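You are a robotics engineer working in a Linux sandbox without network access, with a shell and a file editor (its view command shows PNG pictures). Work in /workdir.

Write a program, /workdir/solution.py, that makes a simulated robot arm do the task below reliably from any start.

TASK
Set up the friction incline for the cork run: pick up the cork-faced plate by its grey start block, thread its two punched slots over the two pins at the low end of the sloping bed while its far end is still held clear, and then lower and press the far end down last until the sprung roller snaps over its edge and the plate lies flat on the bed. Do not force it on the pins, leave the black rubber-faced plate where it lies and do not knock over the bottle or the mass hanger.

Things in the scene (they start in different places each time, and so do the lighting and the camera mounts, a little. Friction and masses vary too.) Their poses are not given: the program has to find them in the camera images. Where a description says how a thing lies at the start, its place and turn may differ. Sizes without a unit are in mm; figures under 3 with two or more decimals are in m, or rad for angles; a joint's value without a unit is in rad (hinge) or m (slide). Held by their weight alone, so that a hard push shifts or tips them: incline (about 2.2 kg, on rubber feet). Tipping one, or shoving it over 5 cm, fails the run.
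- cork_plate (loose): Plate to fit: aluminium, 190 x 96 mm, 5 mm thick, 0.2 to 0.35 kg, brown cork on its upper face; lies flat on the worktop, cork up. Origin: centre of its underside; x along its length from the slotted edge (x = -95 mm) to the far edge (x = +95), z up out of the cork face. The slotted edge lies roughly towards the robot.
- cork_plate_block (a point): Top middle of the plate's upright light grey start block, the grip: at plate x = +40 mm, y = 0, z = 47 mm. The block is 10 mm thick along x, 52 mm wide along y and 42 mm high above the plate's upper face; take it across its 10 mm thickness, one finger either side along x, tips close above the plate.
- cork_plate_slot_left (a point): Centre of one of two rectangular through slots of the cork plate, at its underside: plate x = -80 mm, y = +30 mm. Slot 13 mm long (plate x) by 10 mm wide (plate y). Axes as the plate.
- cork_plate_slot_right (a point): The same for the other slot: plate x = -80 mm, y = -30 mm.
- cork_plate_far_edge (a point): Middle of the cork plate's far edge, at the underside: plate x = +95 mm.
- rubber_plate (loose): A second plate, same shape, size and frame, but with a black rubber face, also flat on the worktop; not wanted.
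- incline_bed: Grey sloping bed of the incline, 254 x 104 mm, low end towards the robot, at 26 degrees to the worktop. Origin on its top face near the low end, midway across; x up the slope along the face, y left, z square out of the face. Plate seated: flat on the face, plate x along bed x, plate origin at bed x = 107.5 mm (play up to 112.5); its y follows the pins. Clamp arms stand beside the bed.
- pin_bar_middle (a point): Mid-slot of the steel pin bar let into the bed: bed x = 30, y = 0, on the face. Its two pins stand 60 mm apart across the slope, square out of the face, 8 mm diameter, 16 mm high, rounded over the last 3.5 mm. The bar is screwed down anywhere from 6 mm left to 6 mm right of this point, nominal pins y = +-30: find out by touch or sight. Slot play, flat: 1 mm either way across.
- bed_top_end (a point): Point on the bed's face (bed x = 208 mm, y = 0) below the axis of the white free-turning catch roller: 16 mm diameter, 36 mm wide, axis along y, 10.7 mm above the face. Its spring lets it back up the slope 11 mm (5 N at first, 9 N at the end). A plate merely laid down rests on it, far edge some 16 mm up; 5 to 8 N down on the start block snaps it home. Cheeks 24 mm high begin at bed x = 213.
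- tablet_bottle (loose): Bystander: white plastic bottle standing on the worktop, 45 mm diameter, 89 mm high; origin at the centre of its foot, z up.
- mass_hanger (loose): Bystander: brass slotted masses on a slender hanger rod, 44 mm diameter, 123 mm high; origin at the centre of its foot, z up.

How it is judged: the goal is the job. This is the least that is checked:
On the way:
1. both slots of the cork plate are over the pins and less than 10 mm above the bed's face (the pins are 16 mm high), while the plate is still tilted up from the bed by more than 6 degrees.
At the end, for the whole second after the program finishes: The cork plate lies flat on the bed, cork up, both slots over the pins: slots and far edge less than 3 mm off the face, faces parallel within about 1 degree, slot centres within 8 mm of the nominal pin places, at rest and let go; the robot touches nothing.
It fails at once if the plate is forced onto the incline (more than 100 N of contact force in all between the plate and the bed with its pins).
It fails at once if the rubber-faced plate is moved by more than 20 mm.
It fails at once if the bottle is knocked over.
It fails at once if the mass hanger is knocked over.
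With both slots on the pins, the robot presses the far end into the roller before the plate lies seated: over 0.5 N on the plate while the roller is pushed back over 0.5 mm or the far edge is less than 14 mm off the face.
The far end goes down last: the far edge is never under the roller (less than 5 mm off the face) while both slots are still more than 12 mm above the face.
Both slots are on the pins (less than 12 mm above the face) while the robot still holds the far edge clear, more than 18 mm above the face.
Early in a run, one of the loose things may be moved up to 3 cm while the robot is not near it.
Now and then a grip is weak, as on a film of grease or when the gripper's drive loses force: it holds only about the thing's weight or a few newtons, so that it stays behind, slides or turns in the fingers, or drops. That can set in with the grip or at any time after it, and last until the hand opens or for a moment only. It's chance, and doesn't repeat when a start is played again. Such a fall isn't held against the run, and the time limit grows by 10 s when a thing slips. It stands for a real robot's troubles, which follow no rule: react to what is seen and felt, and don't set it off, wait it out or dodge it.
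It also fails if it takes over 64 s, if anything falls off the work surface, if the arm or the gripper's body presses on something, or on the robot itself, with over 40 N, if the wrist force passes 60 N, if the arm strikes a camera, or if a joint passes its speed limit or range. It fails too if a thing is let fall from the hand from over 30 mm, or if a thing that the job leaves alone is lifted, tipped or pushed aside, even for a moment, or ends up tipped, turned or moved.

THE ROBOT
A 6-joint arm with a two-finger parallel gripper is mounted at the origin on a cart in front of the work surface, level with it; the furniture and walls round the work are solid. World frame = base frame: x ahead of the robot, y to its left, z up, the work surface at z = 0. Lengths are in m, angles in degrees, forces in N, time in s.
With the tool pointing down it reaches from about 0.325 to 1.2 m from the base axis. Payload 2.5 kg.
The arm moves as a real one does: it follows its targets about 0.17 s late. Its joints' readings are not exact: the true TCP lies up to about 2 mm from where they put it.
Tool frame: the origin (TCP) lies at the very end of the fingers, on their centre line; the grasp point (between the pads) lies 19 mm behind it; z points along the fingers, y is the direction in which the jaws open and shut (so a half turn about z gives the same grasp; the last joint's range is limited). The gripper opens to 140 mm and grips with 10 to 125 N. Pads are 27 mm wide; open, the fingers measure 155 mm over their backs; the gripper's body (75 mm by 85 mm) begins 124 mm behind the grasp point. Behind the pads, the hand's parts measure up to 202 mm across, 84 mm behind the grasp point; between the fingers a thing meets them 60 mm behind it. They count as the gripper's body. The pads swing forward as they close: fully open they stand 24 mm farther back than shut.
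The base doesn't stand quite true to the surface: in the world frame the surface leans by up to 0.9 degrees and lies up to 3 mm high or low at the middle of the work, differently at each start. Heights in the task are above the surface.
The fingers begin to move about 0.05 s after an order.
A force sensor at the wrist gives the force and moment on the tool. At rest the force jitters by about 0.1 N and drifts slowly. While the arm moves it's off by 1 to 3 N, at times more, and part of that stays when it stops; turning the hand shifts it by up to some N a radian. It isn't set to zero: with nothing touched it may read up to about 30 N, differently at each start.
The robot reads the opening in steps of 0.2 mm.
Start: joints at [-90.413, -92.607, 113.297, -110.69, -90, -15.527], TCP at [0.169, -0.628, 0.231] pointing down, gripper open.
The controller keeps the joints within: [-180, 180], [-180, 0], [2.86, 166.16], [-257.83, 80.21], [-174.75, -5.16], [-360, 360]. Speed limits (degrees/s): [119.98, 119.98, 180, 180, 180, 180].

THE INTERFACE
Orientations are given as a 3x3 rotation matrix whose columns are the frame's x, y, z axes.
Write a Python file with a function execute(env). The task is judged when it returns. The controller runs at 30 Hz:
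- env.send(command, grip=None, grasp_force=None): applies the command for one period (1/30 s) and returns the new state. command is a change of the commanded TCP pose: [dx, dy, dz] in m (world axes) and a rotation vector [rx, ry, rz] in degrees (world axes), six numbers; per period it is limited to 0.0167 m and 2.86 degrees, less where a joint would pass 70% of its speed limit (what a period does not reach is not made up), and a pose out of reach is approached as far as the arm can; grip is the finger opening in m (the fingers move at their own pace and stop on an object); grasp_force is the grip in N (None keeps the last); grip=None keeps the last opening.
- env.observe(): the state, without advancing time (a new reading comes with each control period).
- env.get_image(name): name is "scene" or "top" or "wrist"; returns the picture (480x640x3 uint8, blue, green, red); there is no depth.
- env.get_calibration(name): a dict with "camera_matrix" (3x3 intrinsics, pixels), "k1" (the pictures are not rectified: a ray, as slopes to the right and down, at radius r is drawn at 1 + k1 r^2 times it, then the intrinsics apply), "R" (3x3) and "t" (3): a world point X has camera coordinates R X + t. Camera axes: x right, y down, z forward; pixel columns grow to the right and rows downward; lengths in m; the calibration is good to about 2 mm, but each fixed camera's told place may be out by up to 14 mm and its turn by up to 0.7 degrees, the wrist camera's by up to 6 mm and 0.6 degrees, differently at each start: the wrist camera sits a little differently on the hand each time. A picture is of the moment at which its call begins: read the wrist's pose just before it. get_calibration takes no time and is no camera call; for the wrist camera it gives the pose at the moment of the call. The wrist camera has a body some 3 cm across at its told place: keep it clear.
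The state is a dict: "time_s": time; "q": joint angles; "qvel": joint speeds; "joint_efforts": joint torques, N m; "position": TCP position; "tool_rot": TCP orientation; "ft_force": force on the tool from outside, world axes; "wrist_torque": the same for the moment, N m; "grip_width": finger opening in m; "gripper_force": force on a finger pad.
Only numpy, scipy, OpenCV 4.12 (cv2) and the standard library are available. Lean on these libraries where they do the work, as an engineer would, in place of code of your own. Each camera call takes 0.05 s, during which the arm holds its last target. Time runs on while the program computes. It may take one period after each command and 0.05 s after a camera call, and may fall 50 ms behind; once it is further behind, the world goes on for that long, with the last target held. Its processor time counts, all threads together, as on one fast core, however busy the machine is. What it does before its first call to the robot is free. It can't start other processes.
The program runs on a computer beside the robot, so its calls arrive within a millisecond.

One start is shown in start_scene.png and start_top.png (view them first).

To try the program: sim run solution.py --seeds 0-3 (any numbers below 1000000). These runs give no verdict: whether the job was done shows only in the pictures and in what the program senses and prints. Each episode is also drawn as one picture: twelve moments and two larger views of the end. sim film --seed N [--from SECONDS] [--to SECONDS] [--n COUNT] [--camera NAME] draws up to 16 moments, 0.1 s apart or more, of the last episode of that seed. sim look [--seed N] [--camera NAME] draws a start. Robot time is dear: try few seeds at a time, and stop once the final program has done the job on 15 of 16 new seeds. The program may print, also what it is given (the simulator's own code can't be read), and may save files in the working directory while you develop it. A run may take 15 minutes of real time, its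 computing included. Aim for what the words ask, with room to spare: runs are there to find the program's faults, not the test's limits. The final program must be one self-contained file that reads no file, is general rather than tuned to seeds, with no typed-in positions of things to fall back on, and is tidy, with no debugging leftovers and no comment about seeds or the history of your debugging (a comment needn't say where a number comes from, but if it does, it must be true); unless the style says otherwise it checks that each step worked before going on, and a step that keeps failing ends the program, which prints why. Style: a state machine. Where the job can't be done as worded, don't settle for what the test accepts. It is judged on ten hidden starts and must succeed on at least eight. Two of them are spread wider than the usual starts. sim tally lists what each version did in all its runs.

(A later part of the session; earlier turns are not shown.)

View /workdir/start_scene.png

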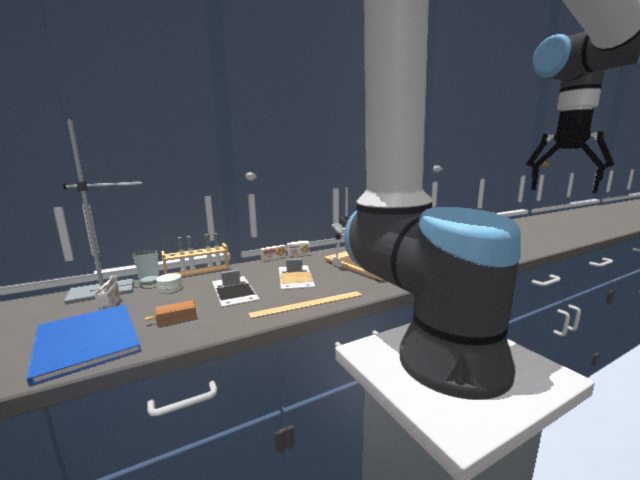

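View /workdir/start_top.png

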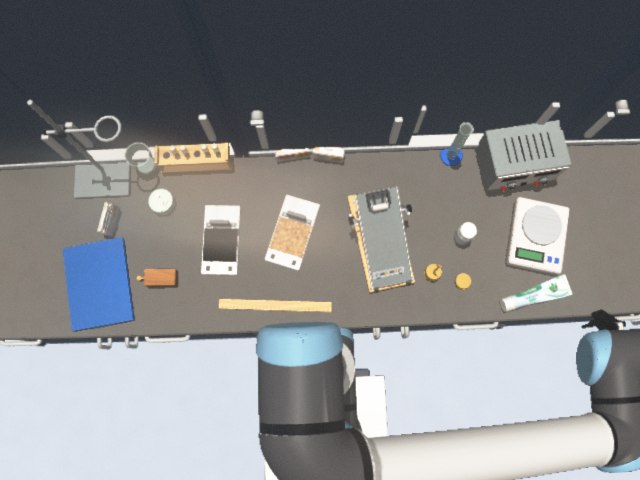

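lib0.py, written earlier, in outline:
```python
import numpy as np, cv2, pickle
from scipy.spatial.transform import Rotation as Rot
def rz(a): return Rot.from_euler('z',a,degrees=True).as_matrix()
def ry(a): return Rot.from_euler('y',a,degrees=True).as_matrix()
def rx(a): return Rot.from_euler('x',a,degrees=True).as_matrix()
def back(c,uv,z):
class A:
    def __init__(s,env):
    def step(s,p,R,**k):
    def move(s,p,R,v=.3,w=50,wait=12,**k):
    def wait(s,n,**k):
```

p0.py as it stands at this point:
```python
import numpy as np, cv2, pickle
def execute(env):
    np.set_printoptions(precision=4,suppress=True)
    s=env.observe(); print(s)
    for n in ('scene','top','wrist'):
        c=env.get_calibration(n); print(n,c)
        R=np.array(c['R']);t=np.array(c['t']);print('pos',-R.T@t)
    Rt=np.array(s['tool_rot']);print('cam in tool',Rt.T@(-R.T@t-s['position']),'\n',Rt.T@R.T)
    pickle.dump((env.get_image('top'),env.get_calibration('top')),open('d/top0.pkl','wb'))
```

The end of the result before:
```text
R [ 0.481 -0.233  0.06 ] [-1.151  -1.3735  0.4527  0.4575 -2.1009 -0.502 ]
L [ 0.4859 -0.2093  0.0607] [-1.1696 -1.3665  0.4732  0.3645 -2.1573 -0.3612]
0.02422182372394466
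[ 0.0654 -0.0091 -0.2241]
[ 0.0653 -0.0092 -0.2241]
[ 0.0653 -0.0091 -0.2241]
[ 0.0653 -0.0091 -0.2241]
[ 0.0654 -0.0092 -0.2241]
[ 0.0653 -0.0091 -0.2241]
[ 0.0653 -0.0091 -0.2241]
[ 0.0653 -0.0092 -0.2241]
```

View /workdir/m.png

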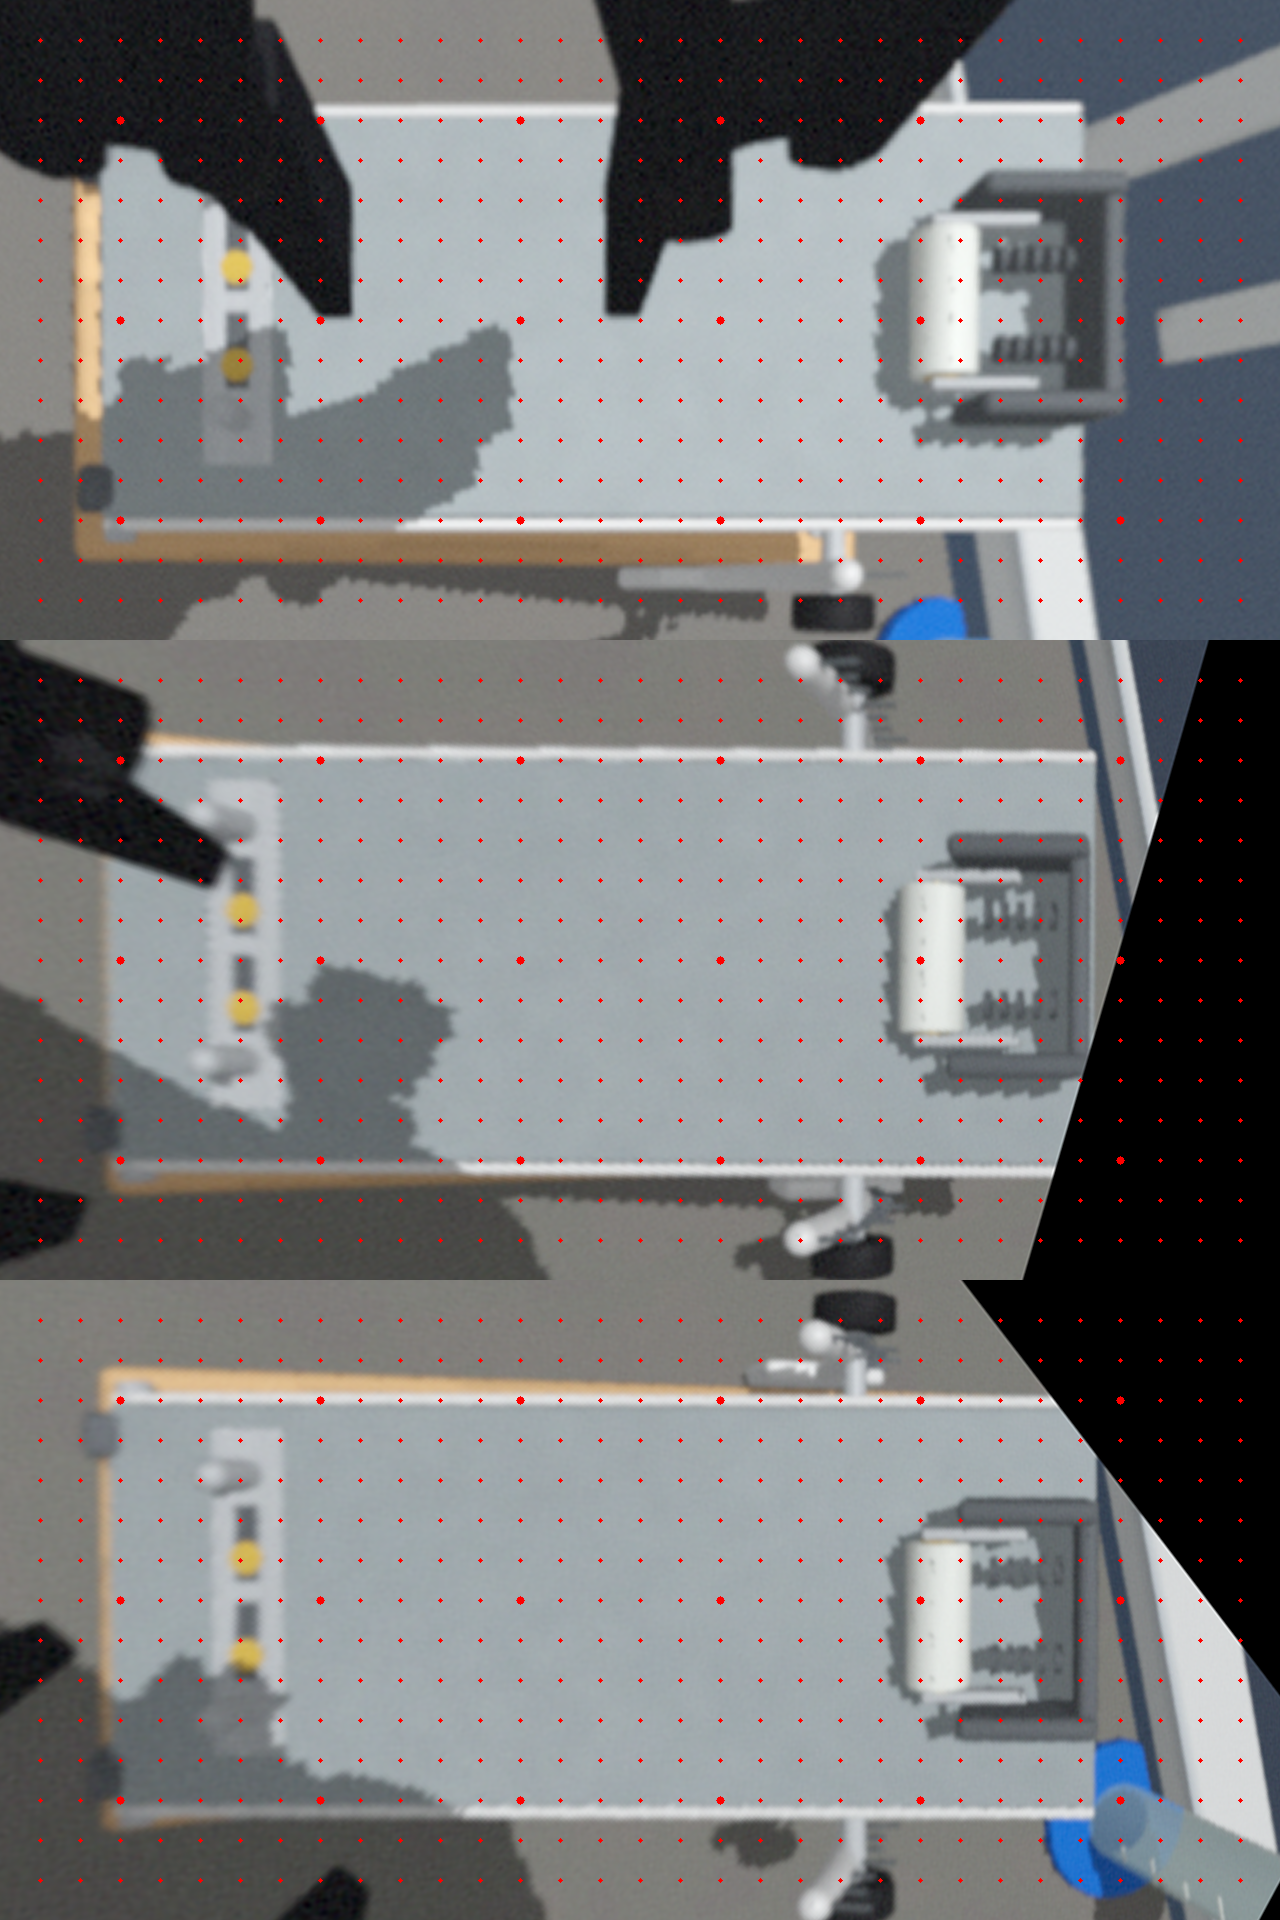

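```bash
cd /workdir; cat > a2.py <<'E'
from lib0 import *
import sys
from scipy.optimize import least_squares
np.set_printoptions(precision=3,suppress=True,linewidth=150)
shots,log=pickle.load(open('d/e1.pkl','rb'));S={s[0]:s for s in shots}
def T(R,p):
    M=np.eye(4);M[:3,:3]=R;M[:3,3]=p;return M
def ex(v): return T(Rot.from_rotvec(np.radians(v[3:6])).as_matrix(),np.array(v[:3])/1e3)
def line(a,b,n,ch,sg,k):
    P=np.linspace(a,b,k);return np.c_[P,np.tile([*n,0,ch,sg],(k,1))]
D0=dict(ro=52.5,ri=50,rz=0,top=244,low=-4,sr=3.8,sy=12,sz=.5,sw=2.5,s0=3,s1=21,bw=8.5,bl=41,off=3.6,cx0=-62,cx1=33,cy=45.5,cz=5.,bias=0)
def bed(d):
    E=[];o=d['off']
    for s in(1,-1):
        E+=[line((10,s*d['ro'],d['rz']),(238,s*d['ro'],d['rz']),(0,s),0,1,30),line((10,s*d['ri'],d['rz']),(238,s*d['ri'],d['rz']),(0,s),0,-1,30),
            line((d['top'],s*34,0),(d['top'],s*47,0),(1,0),0,1,5)]
        a=np.arange(12)*np.pi/6;E.append(np.c_[30+d['sr']*np.cos(a),s*d['sy']+d['sr']*np.sin(a),0*a+d['sz'],np.cos(a),np.sin(a),0*a,0*a+1,0*a+1])
        E+=[line((30+s*d['bw'],o-37,0),(30+s*d['bw'],o+37,0),(s,0),0,1,14),line((25,o+s*d['bl'],0),(35,o+s*d['bl'],0),(0,s),0,1,5)]
        for q in(1,-1):E+=[line((30+q*d['sw'],s*12+7,0),(30+q*d['sw'],s*12+10,0),(q,0),0,-1,3)]
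    E+=[line((29,o+d['s1'],0),(31,o+d['s1'],0),(0,1),0,-1,3),line((29,o-d['s0'],0),(31,o-d['s0'],0),(0,1),0,-1,3)]
    E+=[line((d['low'],-30,0),(d['low'],30,0),(-1,0),1,-1,12)]
    return np.vstack(E)
def plate(d):
    E=[];b=d['bias']
    for s in(1,-1):
        E+=[line((s*(95+b),-44,5),(s*(95+b),44,5),(s,0),0,1,16),line((-91,s*(48+b),5),(-67,s*(48+b),5),(0,s),0,1,8),line((50,s*(48+b),5),(91,s*(48+b),5),(0,s),0,1,10),
            line((-58,s*d['cy'],d['cz']),(28,s*d['cy'],d['cz']),(0,s),1,1,16),line((d['cx1'],s*32,d['cz']),(d['cx1'],s*42,d['cz']),(1,0),1,1,4)]
    E+=[line((d['cx0'],-42,d['cz']),(d['cx0'],42,d['cz']),(-1,0),1,1,16)]
    return np.vstack(E)
def proj(c,M,X,f=0):
    x=X/1e3@M[:3,:3].T+M[:3,3];u=x[...,:2]/x[...,2:];u=u*(1+c['k1']*(u**2).sum(-1,keepdims=True));K=c['camera_matrix'];return u*K[0,0]*(1+f/100)+K[:2,2]
B0=T(rz(-12)@ry(-26),np.array([.4835,-.221,.0603])-rz(-12)@ry(-26)@[.03,0,0])
c=S['p2'][2];p1=back(c,(250,141),.005);p2=back(c,(355,130),.005);p3=back(c,(370,323),.005)
ax=(p2-p3);P0=T(rz(np.degrees(np.arctan2(ax[1],ax[0]))),(p1+p3)/2-[0,0,.005])
keys=list(D0)
names=['b0','b1','b2','b3','b4','p0','p1','p2']
def unpack(x):
    d={k:D0[k]+x[19+i] for i,k in enumerate(keys)};out={};Eb=bed(d);Ep=plate(d)
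    for j,n in enumerate(names):
        c=S[n][2];W=(B0@ex(x[6:12]) if n[0]=='b' else P0@ex(x[12:18]))
        out[n]=(ex(x[:6])@T(c['R'],c['t'])@ex(np.r_[x[19+len(keys)+3*j:][:3],0,0,0])@W,Eb if n[0]=='b' else Ep)
    return out,d
x=np.zeros(19+len(keys)+3*len(names));sig=np.r_[[4]*3,[.4]*3,[20]*3,[3]*3,[20]*3,[3]*3,.5,[2]*len(keys),[.3]*3*len(names)];sig[19+keys.index('cz')]=.3
for rng in(7,5,4,3,2,2,2):
    out,d=unpack(x);M={}
    for n in names:
        c=S[n][2];im=S[n][1].astype('f4');g=im.mean(2);w=(im[...,2]-im[...,0])
        Mx,E=out[n];u=proj(c,Mx,E[:,:3],x[18]);t=proj(c,Mx,E[:,:3]+np.cross([0,0,1],E[:,3:6]),x[18])-u;t/=np.linalg.norm(t,axis=1)[:,None]
        nn=np.c_[t[:,1],-t[:,0]];nn*=np.sign(((proj(c,Mx,E[:,:3]+E[:,3:6],x[18])-u)*nn).sum(1))[:,None]
        s=np.arange(-rng-1,rng+1.01,.25);q=(u[:,None]+s[None,:,None]*nn[:,None]).astype('f4')
        pg=cv2.remap(g,q[...,0],q[...,1],cv2.INTER_CUBIC);pw=cv2.remap(w,q[...,0],q[...,1],cv2.INTER_CUBIC)
        p=np.where(E[:,6:7]==0,pg,pw)*E[:,7:8];gr=p[:,:-4]-p[:,4:];i=gr[:,1:-1].argmax(1)+1;r=np.arange(len(i))
        a,b,cc=gr[r,i-1],gr[r,i],gr[r,i+1];ok=(b>4)&(b>=a)&(b>=cc)&(pg.min(1)>35)
        sh=s[i+2]+.25*.5*(a-cc)/np.minimum(a-2*b+cc,-1e-6);M[n]=(ok,u+sh[:,None]*nn,nn)
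    def res(x):
        out,d=unpack(x)
        return np.concatenate([((proj(S[n][2],out[n][0],out[n][1][:,:3],x[18])-M[n][1])*M[n][2]).sum(1)[M[n][0]]/.3 for n in names]+[x/sig*(np.r_[[1]*19,[1 if rng<4 else 10]*len(keys),[1]*3*len(names)])])
    r=least_squares(res,x,loss='soft_l1',max_nfev=15);x=r.x;print(rng,np.median(abs(r.fun))*.3,x[:19])
out,d=unpack(x);print({k:round(float(v),2) for k,v in d.items()});print(x[19+len(keys):].reshape(-1,3))
for W in(B0@ex(x[6:12]),P0@ex(x[12:18])):print(W[:3,3]*1e3,Rot.from_matrix(W[:3,:3]).as_euler('ZYX',degrees=True))
o=[]
for n in('b2','b3','p2'):
    xs,ys=np.meshgrid(np.arange(-30,290,.25)-(120 if n[0]=='p' else 0),np.arange(70,-70,-.25))
    uv=proj(S[n][2],out[n][0],np.stack([xs,ys,0*xs+(5 if n[0]=='p' else 0)],-1),x[18]).astype('f4');im=cv2.remap(S[n][1],uv[...,0],uv[...,1],cv2.INTER_CUBIC)
    for e in out[n][1]:cv2.circle(im,(round((e[0]-xs[0,0])*4),round((70-e[1])*4)),1,(0,0,255),-1)
    o.append(im)
cv2.imwrite('m.png',np.vstack(o))
E
python3 a2.py
```

View /workdir/m.png

```text
7 0.17421232355299993 [ 2.589  1.928 -0.776 -0.143 -0.364 -0.922  0.713  0.599 -3.995  0.242  0.105 -0.856  3.67   0.538  1.972  0.763 -0.19  -0.589  0.532]
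5 0.15675158492488606 [  1.504   4.783  -8.476  -0.107  -0.166  -1.671  -0.843   1.028 -11.585  -0.019   0.258  -1.569   4.597  -0.369  -3.152   0.883  -0.339  -1.358
  -0.081]
4 0.15516074575179575 [  1.551   4.508  -9.072  -0.15   -0.178  -1.595  -0.877   0.891 -11.593  -0.01    0.25   -1.493   4.559  -0.381  -3.047   0.875  -0.39   -1.274
  -0.295]
3 0.14615458633509226 [  2.353   3.664  -4.61   -0.169  -0.29   -1.216  -1.853   1.069 -11.627   0.113   0.161  -1.119   4.626  -0.557   1.957   0.697  -0.452  -0.876
  -0.357]
2 0.14815594764763004 [  2.257   3.539  -4.253  -0.186  -0.28   -1.106  -2.007   0.985 -11.807   0.211   0.087  -1.026   4.611  -0.545   2.004   0.72   -0.411  -0.77
  -0.343]
2 0.1439261204576292 [  2.283   3.616  -4.248  -0.177  -0.282  -1.167  -1.911   1.036 -11.706   0.228   0.112  -1.084   4.625  -0.552   1.929   0.74   -0.414  -0.835
  -0.266]
2 0.14549415963842166 [  2.175   3.657  -4.306  -0.176  -0.264  -1.171  -1.969   1.056 -11.844   0.247   0.081  -1.093   4.649  -0.553   1.863   0.677  -0.392  -0.832
  -0.33 ]
{'ro': 55.05, 'ri': 52.08, 'rz': -1.87, 'top': 247.28, 'low': -5.04, 'sr': 4.02, 'sy': 12.45, 'sz': 0.47, 'sw': 2.7, 's0': 2.87, 's1': 22.18, 'bw': 9.01, 'bl': 41.91, 'off': 3.7, 'cx0': -60.58, 'cx1': 30.38, 'cy': 45.42, 'cz': 5.65, 'bias': 0.34}
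[[ 0.099  0.183  0.189]
 [-0.038 -0.05   0.589]
 [-0.053  0.136 -0.024]
 [ 0.032 -0.318 -0.304]
 [-0.035 -0.012 -0.249]
 [ 0.145  0.104  0.097]
 [-0.124 -0.213 -0.132]
 [-0.015  0.078  0.029]]
[ 460.693 -215.072   35.64 ] [-13.215 -25.911   0.779]
[542.886 230.793   1.863] [34.991 -0.387  0.68 ]
```

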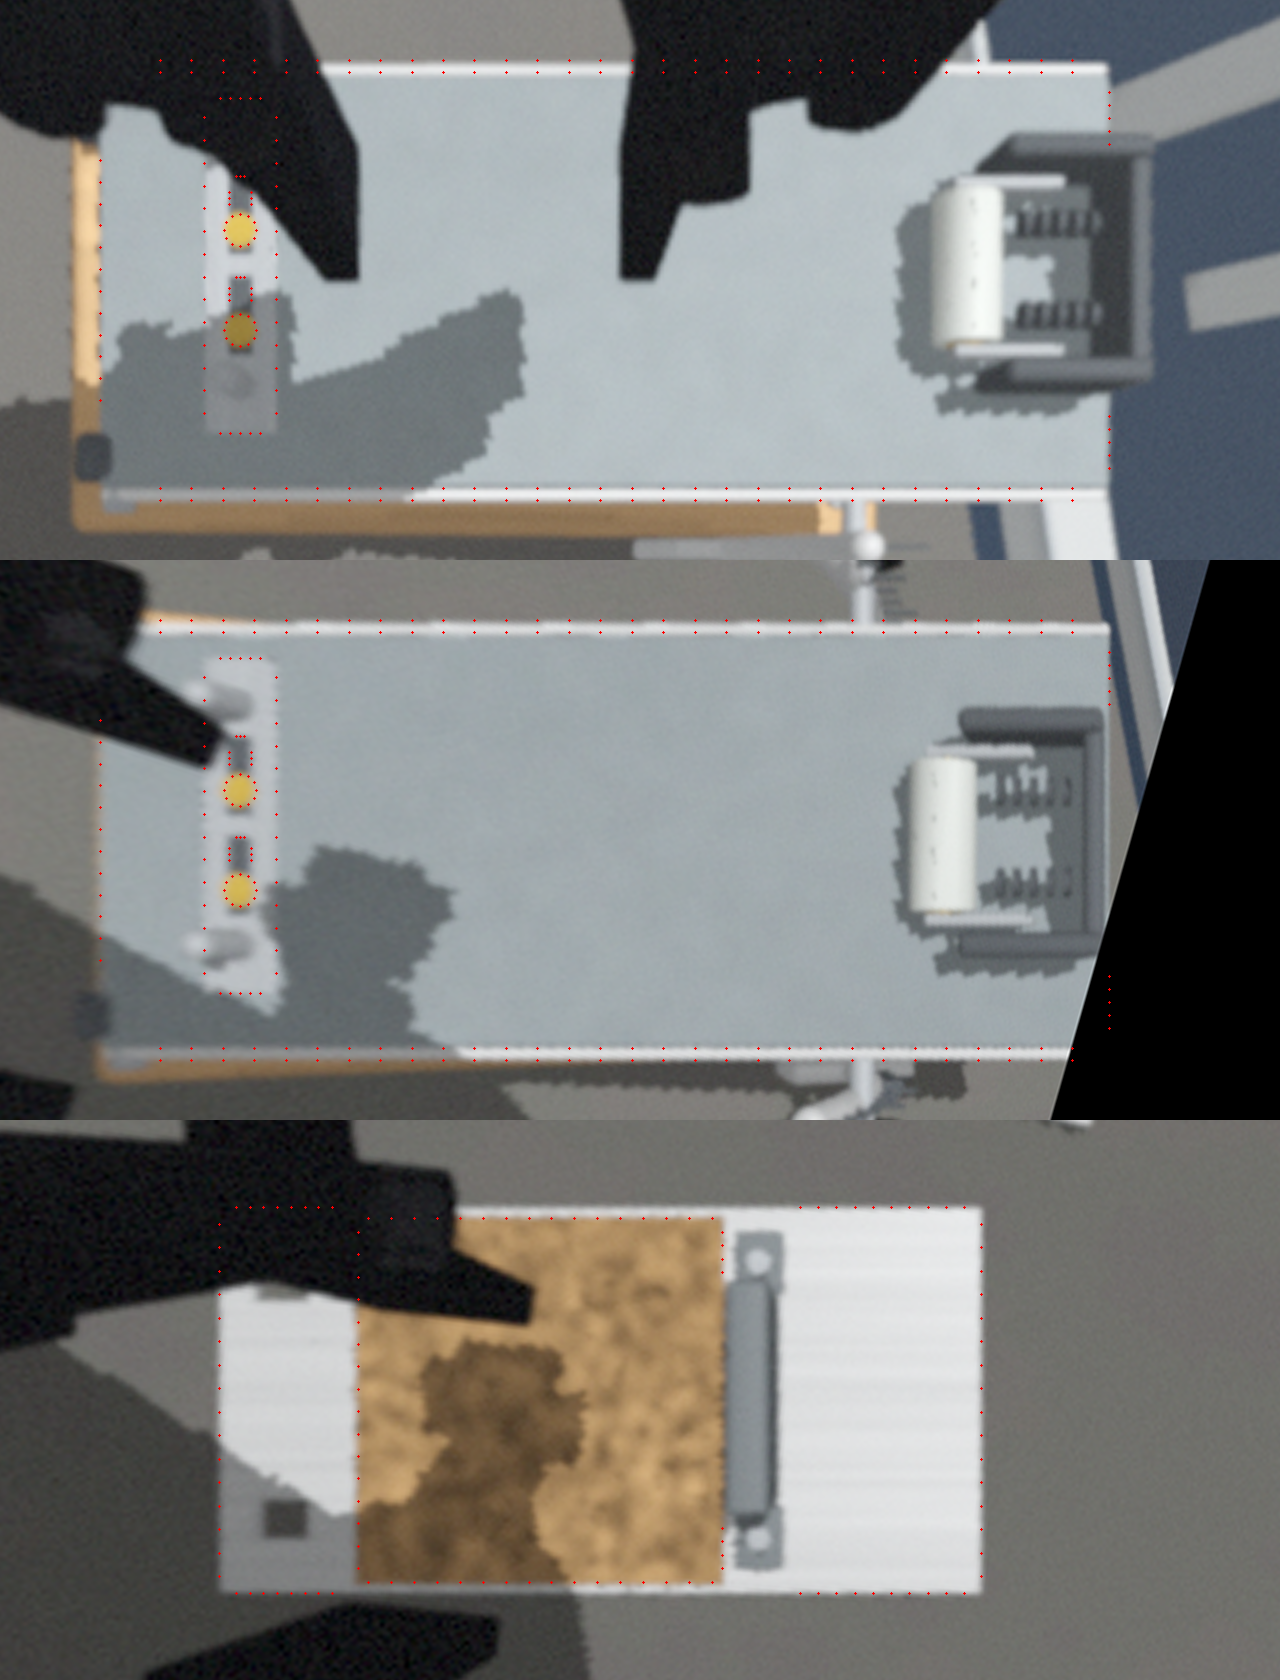

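```bash
cd /workdir; sed -i 's/^D0=.*/D0=dict(ro=55,ri=52,rz=-1,top=248,low=-6,sr=4,sy=12.5,sz=.5,sw=2.7,s0=3,s1=22,bw=9,bl=42,off=3.6,cx0=-60,cx1=30,cy=45,cz=5.3,bias=0)/; s/\[.4835,-.221,.0603\]/[.4865,-.221,.049]/; s/B0=T(rz(-12)/B0=T(rz(-13)/; s/max_nfev=15/max_nfev=60,x_scale=sig/' a2.py; python3 a2.py
```

```text
7 0.17539494404509345 [ 2.432  3.965 -3.785 -0.084 -0.311 -1.153  0.156  0.507 -0.599  0.507  0.163 -0.191  4.625 -0.537  3.162  1.046 -0.348 -0.834 -0.345]
5 0.14490573711478982 [ 2.552  3.623 -3.07  -0.141 -0.319 -1.157  0.2    0.565 -0.202  0.45   0.186 -0.179  4.646 -0.54   3.382  0.939 -0.456 -0.816 -0.219]
4 0.14795915456545689 [ 2.457  3.575 -3.487 -0.154 -0.304 -1.17   0.175  0.556 -0.241  0.451  0.175 -0.19   4.651 -0.575  3.458  0.981 -0.497 -0.831 -0.353]
3 0.1450915440178412 [ 2.521  3.45  -3.816 -0.18  -0.318 -1.077  0.189  0.402 -0.239  0.515  0.135 -0.091  4.621 -0.544  2.85   0.759 -0.436 -0.738 -0.432]
2 0.14196606713028234 [ 2.325  3.529 -3.707 -0.179 -0.287 -1.129  0.216  0.443 -0.393  0.659  0.099 -0.15   4.65  -0.598  2.653  0.696 -0.42  -0.791 -0.332]
2 0.1456270306958982 [ 2.543  3.482 -3.612 -0.175 -0.322 -1.058  0.21   0.375 -0.228  0.671  0.121 -0.075  4.616 -0.547  2.834  0.721 -0.422 -0.712 -0.366]
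2 0.14224154221257557 [ 2.417  3.57  -3.749 -0.167 -0.3   -1.121  0.231  0.442 -0.273  0.66   0.121 -0.14   4.656 -0.57   2.748  0.747 -0.405 -0.777 -0.368]
{'ro': 55.14, 'ri': 52.16, 'rz': -1.74, 'top': 247.68, 'low': -5.1, 'sr': 4.02, 'sy': 12.48, 'sz': 0.47, 'sw': 2.68, 's0': 2.85, 's1': 22.19, 'bw': 9.01, 'bl': 42.0, 'off': 3.72, 'cx0': -60.55, 'cx1': 30.35, 'cy': 45.39, 'cz': 5.7, 'bias': 0.29}
[[ 0.085  0.21   0.109]
 [-0.019 -0.026  0.572]
 [-0.081  0.147  0.072]
 [ 0.032 -0.274 -0.333]
 [-0.016 -0.078 -0.309]
 [ 0.127  0.066  0.114]
 [-0.095 -0.25  -0.119]
 [-0.025  0.142  0.005]]
[ 460.544 -215.037   35.705] [-13.155 -25.879   0.728]
[542.902 230.783   2.748] [35.046 -0.4    0.749]
```

```bash
cd /workdir; cat > vision.part <<'E'
"""Fit the cork-faced plate to the friction incline.

The top camera gives rough places.  The wrist camera then fits edge models of the bed and the
plate, and corrects its own mount from several views of the bed.  Just before threading, the
plate and the pin bar are measured in one picture, so that most calibration errors cancel.
The moves into contact are guarded by the wrist force.

Poses are 4x4 matrices; lengths are in mm and angles in degrees unless said otherwise.
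"""
import cv2
import numpy as np
from numpy.linalg import inv, norm
from scipy.optimize import least_squares
from scipy.spatial.transform import Rotation

RATE = 30.0

# The incline, in the bed's frame.
SLOPE = 26.0
BED_HEIGHT = 34.0                  # of the bed's origin above the worktop
BED_MIDDLE = np.array([120.0, 0.0, 0.0])
PIN_X = 30.0
PIN_HEIGHT = 16.0
SCREW_Y = 12.5

# The plate, in its own frame.
SLOT_MIDDLE = np.array([-80.0, 0.0, 2.5])
SLOTS = np.array([[-80.0, 30.0, 0.0], [-80.0, -30.0, 0.0]])
HEEL = np.array([-95.0, 0.0, 0.0])  # middle of the slotted edge
FAR_EDGE = np.array([95.0, 0.0, 0.0])
CORK_MIDDLE = np.array([-15.0, 0.0, 5.6])
CORK_HALF = 45.3
PLATE_CORNERS = np.array([[x, y, 0.0] for x in (-95, 95) for y in (-48, 48)])


# ---------------------------------------------------------------------------- poses

def rigid(rotation, position):
    pose = np.eye(4)
    pose[:3, :3] = rotation
    pose[:3, 3] = position
    return pose


def shift(x=0.0, y=0.0, z=0.0):
    return rigid(np.eye(3), (x, y, z))


def twist(v):
    """Pose from a translation and a rotation vector."""
    return rigid(cv2.Rodrigues(np.radians(np.asarray(v[3:6], float)))[0], v[:3])


def yawed(angle):
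    return twist((0, 0, 0, 0, 0, angle))


def pitched(angle):
    """Turn about y that raises the +x end."""
    return twist((0, 0, 0, 0, -angle, 0))


def carry(pose, points):
    return points @ pose[:3, :3].T + pose[:3, 3]


def yaw_of(pose):
    return np.degrees(np.arctan2(pose[1, 0], pose[0, 0]))


def tilt_of(pose):
    return np.degrees(np.arccos(np.clip(pose[2, 2], -1, 1)))


def turn_between(a, b):
    """Rotation vector, in world axes, that takes pose a to pose b."""
    return Rotation.from_matrix(b[:3, :3] @ a[:3, :3].T).as_rotvec(degrees=True)


def blend(a, b, share):
    turn = Rotation.from_rotvec(share * turn_between(a, b), degrees=True).as_matrix()
    return rigid(turn @ a[:3, :3], a[:3, 3] + share * (b[:3, 3] - a[:3, 3]))


def plate_gap(a, b):
    """Largest distance between the plate's corners at two poses."""
    return norm(carry(a, PLATE_CORNERS) - carry(b, PLATE_CORNERS), axis=1).max()


# ---------------------------------------------------------------------------- edge models
# One row per sample: point (3), outward normal (3), channel, and +1 if the channel is higher
# inside the edge or -1 if it is lower.

GREY, WARM = 0, 1


def edge(start, end, outward, channel, sign, count):
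    return np.c_[np.linspace(start, end, count), np.tile([*outward, 0, channel, sign], (count, 1))]


def plate_edges():
    x0, x1, z = CORK_MIDDLE[0] - CORK_HALF, CORK_MIDDLE[0] + CORK_HALF, CORK_MIDDLE[2]
    rows = [edge((x0, -41, z), (x0, 41, z), (-1, 0), WARM, 1, 16)]
    for s in (1, -1):
        rows += [edge((s * 95.2, -44, 5), (s * 95.2, 44, 5), (s, 0), GREY, 1, 18),
                 edge((-91, s * 48.2, 5), (-66, s * 48.2, 5), (0, s), GREY, 1, 8),
                 edge((50, s * 48.2, 5), (91, s * 48.2, 5), (0, s), GREY, 1, 10),
                 edge((x0 + 4, s * CORK_HALF, z), (x1 - 4, s * CORK_HALF, z), (0, s), WARM, 1, 16),
                 edge((x1, s * 33, z), (x1, s * 42, z), (1, 0), WARM, 1, 3)]
    return np.vstack(rows)


def bed_edges():
    """White side rails, the two ends and the two brass screws."""
    a = np.arange(12) * np.pi / 6
    rows = [edge((-5.3, -30, 0), (-5.3, 30, 0), (-1, 0), WARM, -1, 8)]
    for s in (1, -1):
        rows += [edge((10, s * 55.1, -1.7), (238, s * 55.1, -1.7), (0, s), GREY, 1, 26),
                 edge((10, s * 52.1, -1.7), (238, s * 52.1, -1.7), (0, s), GREY, -1, 26),
                 edge((247.8, s * 34, 0), (247.8, s * 47, 0), (1, 0), GREY, 1, 6),
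                 np.array([[PIN_X + 4 * c, s * SCREW_Y + 4 * n, 0.5, c, n, 0, WARM, 1]
                           for c, n in zip(np.cos(a), np.sin(a))])]
    return np.vstack(rows)


def bar_edges(offset):
    """Ends of the pin bar and of its two dark screw slots, except where a screw hides them."""
    rows = []
    for s in (1, -1):
        y = offset + s * 42
        rows.append(edge((PIN_X - 6, y, 0), (PIN_X + 6, y, 0), (0, s), GREY, 1, 4))
        for y, outward in ((offset + s * 2.9, -s), (offset + s * 22.1, s)):
            if abs(y - s * SCREW_Y) > 6.0:
                rows.append(edge((PIN_X - 1, y, 0), (PIN_X + 1, y, 0), (0, outward), GREY, -1, 4))
    return np.vstack(rows)


PLATE_EDGES = plate_edges()
BED_EDGES = bed_edges()

# The bed as flat patches for template matching: x range, half width, height, brightness.
BED_PATCHES = [(-22, 262, 74, 0, 0.0), (-5, 248, 55, 0, 1.0), (216, 246, 29, 18, 0.2),
               (200, 216, 18, 16, 1.4)]


# ---------------------------------------------------------------------------- vision

class View:
    """A picture with the camera's and the tool's pose at that moment."""

    HAND_GREY = 32                 # the gripper is darker than this in the wrist pictures

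    def __init__(self, image, calibration, tool, mount):
        self.image = image
        self.tool = tool
        self.matrix = np.asarray(calibration["camera_matrix"], float)
        self.k1 = float(calibration["k1"])
        self.distortion = np.array([self.k1, 0, 0, 0])
        self.told = inv(rigid(calibration["R"], 1000 * np.asarray(calibration["t"])))
        self.camera = self.told @ mount
        blue, green, red = cv2.split(image.astype(np.float32))
        self.grey = (blue + green + red) / 3
        self.warm = red - blue

    def pixels(self, in_camera):
        ray = in_camera[..., :2] / np.maximum(in_camera[..., 2:], 1.0)
        ray = ray * (1 + self.k1 * (ray * ray).sum(-1, keepdims=True))
        return ray * self.matrix.diagonal()[:2] + self.matrix[:2, 2]

    def project(self, pose, points):
        return self.pixels(carry(inv(self.camera) @ pose, points))

    def on_level(self, pixels, height):
        """World points seen at the pixels, given their height."""
        slopes = cv2.undistortPoints(np.array(pixels, float).reshape(-1, 1, 2), self.matrix,
                                     self.distortion)[:, 0]
        rays = np.c_[slopes, np.ones(len(slopes))] @ self.camera[:3, :3].T
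        return self.camera[:3, 3] + rays * (height - self.camera[2, 3]) / rays[:, 2:]

    def steps_across(self, pose, edges, offsets):
        """Signed one-pixel steps of the picture across each model edge, at pixel offsets."""
        at = self.project(pose, edges[:, :3])
        along = self.project(pose, edges[:, :3] + edges[:, [4, 3, 5]] * (-1, 1, 0)) - at
        normal = along[:, ::-1] * (-1, 1) / np.maximum(norm(along, axis=1)[:, None], 1e-9)

        def sample(channel, extra):
            where = (at[:, None] + (offsets + extra)[:, None] * normal[:, None]).astype(np.float32)
            return cv2.remap(channel, where[..., 0], where[..., 1], cv2.INTER_CUBIC)

        steps = np.where(edges[:, 6:7] == GREY, sample(self.grey, -0.5) - sample(self.grey, 0.5),
                         sample(self.warm, -0.5) - sample(self.warm, 0.5)) * edges[:, 7:8]
        hidden = np.minimum(sample(self.grey, -2.0), sample(self.grey, 2.0)) < self.HAND_GREY
        return at, normal, np.where(hidden, 0.0, steps), hidden

    def find_edges(self, pose, edges, reach):
        """Picture edges within reach pixels of the model's: (found, pixel, normal, in sight)."""
        offsets = np.arange(-reach - 0.5, reach + 0.51, 0.5)
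        at, normal, steps, hidden = self.steps_across(pose, edges, offsets)
        before, here, after = steps[:, :-2], steps[:, 1:-1], steps[:, 2:]
        peak = (here >= before) & (here > after) & (here > 3.5) & ~hidden[:, :-2] & ~hidden[:, 2:]
        best = np.argmax(peak * here * np.exp(-0.7 * (offsets[1:-1] / reach) ** 2), axis=1)
        pick = np.arange(len(edges)), best
        bend = np.minimum(before[pick] - 2 * here[pick] + after[pick], -1e-6)
        offset = offsets[best + 1] + 0.25 * (before[pick] - after[pick]) / bend
        return peak[pick], at + offset[:, None] * normal, normal, ~hidden[:, len(offsets) // 2]

    def support(self, pose, edges):
        """Share of the model's edges in sight that the picture confirms."""
        found, _, _, in_sight = self.find_edges(pose, edges, 1.0)
        return found.sum() / max(in_sight.sum(), 0.5 * len(edges))


def fit_edges(views, edges, pose, spread, reaches, pivot=np.zeros(3), mount_spread=None):
    """Refine an object's pose on its edges, and optionally the wrist camera's mount too.

    spread is the prior's width for the six motions about the pivot.  Each entry of reaches is
    one round of edge search, in pixels.  Returns the pose and the mount correction.
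    """
    free_mount = mount_spread is not None
    spread = np.r_[spread, mount_spread] if free_mount else np.array(spread, float)
    about, back = pose @ shift(*pivot), shift(*-pivot)
    x = np.zeros(len(spread))

    def unpack(x):
        v = x * spread
        mount = twist(v[6:]) if free_mount else None
        cameras = [view.told @ mount if free_mount else view.camera for view in views]
        return about @ twist(v) @ back, mount, cameras

    def residuals(x, matches, noise):
        pose, _, cameras = unpack(x)
        errors = np.concatenate([
            ((view.pixels(carry(inv(camera) @ pose, points)) - pixel) * normal).sum(1) / noise
            for view, camera, (points, pixel, normal) in zip(views, cameras, matches)])
        return np.r_[np.sign(errors) * np.sqrt(np.log1p(errors ** 2)), x]

    for reach in reaches:
        pose, _, cameras = unpack(x)
        matches = []
        for view, camera in zip(views, cameras):
            view.camera = camera
            found, pixel, normal, _ = view.find_edges(pose, edges, reach)
            matches.append((edges[found, :3], pixel[found], normal[found]))
        x = least_squares(residuals, x, args=(matches, max(0.4, reach / 4)), method="lm",
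                          max_nfev=8, ftol=1e-3, x_scale=1.0).x
    pose, mount, cameras = unpack(x)
    for view, camera in zip(views, cameras):
        view.camera = camera
    return pose, mount


def bed_pose(middle, yaw):
    """Pose of the bed from the place of its middle on the worktop and its heading."""
    height = BED_HEIGHT + BED_MIDDLE[0] * np.sin(np.radians(SLOPE))
    return shift(middle[0], middle[1], height) @ yawed(yaw) @ pitched(SLOPE) @ shift(*-BED_MIDDLE)


def match_bed(view, middle, yaws, window, scale):
    """Best template match of the bed within window mm of a place: (middle, yaw)."""
    blue = view.image[..., 0].astype(np.float32)
    level = np.log(np.clip(cv2.resize(blue, None, fx=scale, fy=scale,
                                      interpolation=cv2.INTER_AREA), 50, 200))
    margin = 100
    level = cv2.copyMakeBorder(level, *[margin] * 4, cv2.BORDER_REPLICATE)
    square = np.array([[x, y, 0.0] for x in (-1, 1) for y in (-1, 1)]) * np.r_[window, 0]
    best = (-np.inf, middle, yaws[0])
    for yaw in yaws:
        pose = bed_pose(middle, yaw)
        centre = carry(pose, BED_MIDDLE)
        anchor = view.project(pose, BED_MIDDLE) * scale
        shapes = [view.project(pose, np.array([[x0, -y, z], [x1, -y, z], [x1, y, z], [x0, y, z]],
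                                              float)) * scale
                  for x0, x1, y, z, _ in BED_PATCHES]
        corner = shapes[0].min(0)
        size = np.ceil(shapes[0].max(0) - corner).astype(int)
        template, mask = np.zeros((2, size[1], size[0]), np.float32)
        for shape, patch in zip(shapes, BED_PATCHES):
            outline = np.round(16 * (shape - corner)).astype(np.int32)
            cv2.fillConvexPoly(template, outline, patch[4], shift=4)
            cv2.fillConvexPoly(mask, outline, 1.0, shift=4)
        places = view.project(np.eye(4), centre + square) * scale - anchor + corner + margin
        low = np.maximum(places.min(0), 0).astype(int)
        high = places.max(0).astype(int) + size
        area = level[low[1]:high[1], low[0]:high[0]]
        if area.shape[0] < size[1] or area.shape[1] < size[0]:
            continue
        scores = cv2.matchTemplate(area, template, cv2.TM_CCOEFF_NORMED, mask=mask)
        _, score, _, place = cv2.minMaxLoc(np.where(np.abs(scores) <= 1, scores, 0))
        if score > best[0]:
            pixel = (low + place - margin + anchor - corner) / scale
            best = (score, view.on_level(pixel, centre[2])[0], yaw)
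    return best[1:]


def find_bar_offset(views, bed):
    """How far left of the bed's middle line the pin bar is screwed down."""
    def contrast(offset):
        steps = [view.steps_across(bed, bar_edges(offset), np.zeros(1))[2] for view in views]
        return np.clip(steps, -10, 30).sum()

    offset = max(np.arange(-7, 7.1, 0.5), key=contrast)
    edges, errors = bar_edges(offset), []
    for view in views:
        found, pixel, normal, _ = view.find_edges(bed, edges, 1.5)
        at = view.project(bed, edges[:, :3])
        per_mm = ((view.project(bed @ shift(y=1), edges[:, :3]) - at) * normal).sum(1)
        errors += list((((pixel - at) * normal).sum(1) / per_mm)[found])
    return offset + np.median(errors) if len(errors) >= 6 else None


def cork_outlines(view):
    """Convex outlines of the cork-coloured blobs that could be a square."""
    warmth = cv2.blur(view.warm, (3, 3)) / (cv2.blur(view.grey, (3, 3)) + 10)
    mask = cv2.morphologyEx((warmth > 0.33).astype(np.uint8), cv2.MORPH_OPEN, np.ones((5, 5)))
    for contour in cv2.findContours(mask, cv2.RETR_EXTERNAL, cv2.CHAIN_APPROX_SIMPLE)[0]:
        sides = cv2.minAreaRect(contour)[1]
        if min(sides) > max(20, 0.45 * max(sides)):
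            yield cv2.convexHull(contour)


def flat_guesses(view, outline):
    """Poses of a plate flat on the worktop whose cork would show this outline."""
    points = view.on_level(outline, CORK_MIDDLE[2])[:, :2].astype(np.float32)
    centre, sides, angle = cv2.minAreaRect(points)
    if not 65 < min(sides) <= max(sides) < 110:
        return []
    return [shift(*centre, CORK_MIDDLE[2]) @ yawed(angle + quarter) @ shift(*-CORK_MIDDLE)
            for quarter in (0, 90, 180, 270)]


def free_guesses(view, outline):
    """Poses of a plate, lying any way, whose cork would show this outline."""
    if len(outline) < 4:
        return []
    quad = cv2.approxPolyN(outline.astype(np.float32), 4).reshape(4, 2).astype(float)
    if cv2.contourArea(quad.astype(np.float32), True) > 0:
        quad = quad[::-1].copy()
    square = (CORK_HALF - 0.5) * np.array([[-1, -1, 0], [1, -1, 0], [1, 1, 0], [-1, 1, 0.0]])
    _, turns, places, _ = cv2.solvePnPGeneric(square, quad, view.matrix, view.distortion,
                                              flags=cv2.SOLVEPNP_IPPE)
    corks = [view.camera @ rigid(cv2.Rodrigues(r)[0], t.ravel()) for r, t in zip(turns, places)]
    return [cork @ yawed(quarter) @ shift(*-CORK_MIDDLE) for cork in corks
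            for quarter in (0, 90, 180, 270) if np.isfinite(cork).all() and -60 < cork[2, 3] < 350]


def metal_contrast(view, pose):
    """How much brighter the plate's bare ends are than what lies just beyond them."""
    def brightness(xs):
        points = np.array([[x, y, 5.0] for x in xs for y in (-40, -15, 15, 40)])
        at = view.project(pose, points).astype(np.float32)[None]
        return cv2.remap(view.grey, at[..., 0], at[..., 1], cv2.INTER_LINEAR).mean()

    return brightness((-86, -68, 70, 85)) - brightness((-115, -105, 105, 115))


def best_plate(view, guesses, spread, reaches, keep):
    """Fit the most promising guesses and return the best: (support, pose)."""
    guesses = sorted(guesses, key=lambda pose: -metal_contrast(view, pose))[:keep]
    poses = [fit_edges([view], PLATE_EDGES, pose, spread, reaches)[0] for pose in guesses]
    return max(((view.support(pose, PLATE_EDGES), pose) for pose in poses),
               key=lambda result: result[0], default=(0.0, None))


def detect_plate(view, anywhere=True):
    """Pose of the cork plate in one picture, or None.  The worktop is tried first."""
    outlines = list(cork_outlines(view))
    guesses = [pose for outline in outlines for pose in flat_guesses(view, outline)]
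    support, pose = best_plate(view, guesses, (8, 8, 4, 1, 1, 4), (5, 3, 2), keep=2)
    if support < 0.8 and anywhere:
        guesses = [pose for outline in outlines for pose in free_guesses(view, outline)]
        free = best_plate(view, guesses, (20, 20, 30, 10, 10, 6), (9, 6, 4, 2), keep=5)
        support, pose = max((support, pose), free, key=lambda result: result[0])
    return pose if support > 0.55 else None


def survey_bed(view):
    """Rough pose of the bed from the top camera, searched over all that the arm can reach."""
    middle, yaw = match_bed(view, (600, 0), np.arange(-48, 49, 8), (250, 600), 0.5)
    middle, yaw = match_bed(view, middle, yaw + np.arange(-8, 9, 2), (25, 25), 1.0)
    return bed_pose(middle, yaw)

E
for s in $(seq 6 29); do sim look --seed $s --camera top >/dev/null; done; ls pics | wc -l
cat > t1.py <<'E'
exec(open('vision.part').read())
import pickle,time,glob
_,c=pickle.load(open('d/top0.pkl','rb'));o=[]
for i in list(range(1,7))+list(range(8,32)):
    im=cv2.imread(f'pics/look_{i}.png');v=View(im,c,np.eye(4),np.eye(4))
    t=time.process_time();b=survey_bed(v);t1=time.process_time();p=detect_plate(v,False);t2=time.process_time()
    print(i,b[:3,3].round(),round(yaw_of(b)),None if p is None else (p[:3,3].round(),round(yaw_of(p)),round(v.support(p,PLATE_EDGES),2)),round(t1-t,2),round(t2-t1,2))
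    im=im.copy()
    for P,E in((b,BED_EDGES),(p,PLATE_EDGES)):
        if P is not None:
            for u in v.project(P,E[:,:3]):cv2.circle(im,tuple(u.round().astype(int).tolist()),0,(0,0,255))
    o.append(im[130:330,150:500])
cv2.imwrite('m.png',np.vstack([np.hstack(o[i:i+5]) for i in range(0,30,5)]))
E
python3 t1.py
```

View /workdir/m.png

```text
32
1 [ 467. -213.   34.] -14 (array([540., 216.,   9.]), 35, np.float64(1.0)) 1.08 0.07
2 [ 460. -166.   34.] 12 (array([623., 224.,  11.]), -5, np.float64(1.0)) 0.96 0.05
3 [470. -99.  34.] -10 (array([521., 319.,   1.]), 8, np.float64(1.0)) 0.83 0.07
4 [ 489. -191.   34.] 2 (array([567.,  78.,   4.]), 15, np.float64(1.0)) 0.92 0.04
5 [ 425. -209.   34.] -8 (array([492.,  80.,   7.]), 18, np.float64(1.0)) 0.79 0.05
6 [ 469. -164.   34.] -4 (array([591.,  71.,  -4.]), -18, np.float64(1.0)) 0.8 0.04
8 [ 364. -217.   34.] -6 (array([631., 203.,   1.]), -19, np.float64(1.0)) 0.82 0.04
9 [ 454. -119.   34.] 0 (array([588., 262.,  13.]), -2, np.float64(1.0)) 0.83 0.09
10 [ 407. -180.   34.] 12 (array([603.,  68.,   0.]), -29, np.float64(1.0)) 1.18 0.09
11 [ 462. -198.   34.] 4 (array([525., 331.,   1.]), 9, np.float64(1.0)) 1.26 0.07
12 [ 480. -148.   34.] -4 (array([537., 260.,  -3.]), 4, np.float64(1.0)) 0.91 0.05
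13 [ 328. -246.   34.] -14 (array([525., 168.,   6.]), -2, np.float64(1.0)) 0.81 0.05
14 [ 414. -114.   34.] -10 (array([616., 197.,  -1.]), 21, np.float64(1.0)) 1.21 0.05
15 [ 462. -127.   34.] -6 (array([627.,  86.,  11.]), -10, np.float64(1.0)) 0.78 0.05
16 [ 433. -261.   34.] 10 (array([514., 209.,   5.]), -4, np.float64(1.0)) 0.79 0.05
17 [ 438. -165.   34.] -14 (array([545.,  96.,   8.]), -25, np.float64(1.0)) 0.83 0.04
18 [ 378. -235.   34.] -4 (array([595., 183.,  -2.]), 3, np.float64(1.0)) 0.81 0.05
19 [ 492. -203.   34.] -2 (array([502., 347.,  13.]), 18, np.float64(1.0)) 0.85 0.05
20 [ 367. -208.   34.] -14 (array([455., 360.,  -4.]), -6, np.float64(1.0)) 0.85 0.05
21 [441. -70.  34.] -10 (array([549., 218.,  -2.]), -7, np.float64(1.0)) 0.85 0.04
22 [ 442. -208.   34.] 6 (array([565., 276.,   3.]), 9, np.float64(1.0)) 0.81 0.04
23 [422. -83.  34.] -10 (array([512.,  75.,  -2.]), -8, np.float64(1.0)) 0.81 0.05
24 [ 438. -185.   34.] 2 (array([542., 351.,  -2.]), -25, np.float64(1.0)) 0.8 0.05
25 [ 484. -160.   34.] -8 (array([523., 273.,   1.]), 6, np.float64(1.0)) 0.82 0.05
26 [466. -92.  34.] -2 (array([602.,  53.,   8.]), -14, np.float64(1.0)) 0.8 0.04
27 [ 445. -142.   34.] -2 (array([623.,  50.,  -1.]), -6, np.float64(1.0)) 0.78 0.05
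28 [ 459. -190.   34.] 2 (array([553., 314.,   2.]), -8, np.float64(1.0)) 0.78 0.05
29 [ 472. -140.   34.] -4 (array([515., 343.,  -2.]), -17, np.float64(1.0)) 0.79 0.04
30 [ 450. -112.   34.] -8 (array([614., 173.,   6.]), 28, np.float64(1.0)) 1.2 0.04
31 [ 439. -286.   34.] 10 (array([571.,  41.,   1.]), -27, np.float64(1.0)) 0.79 0.04
```

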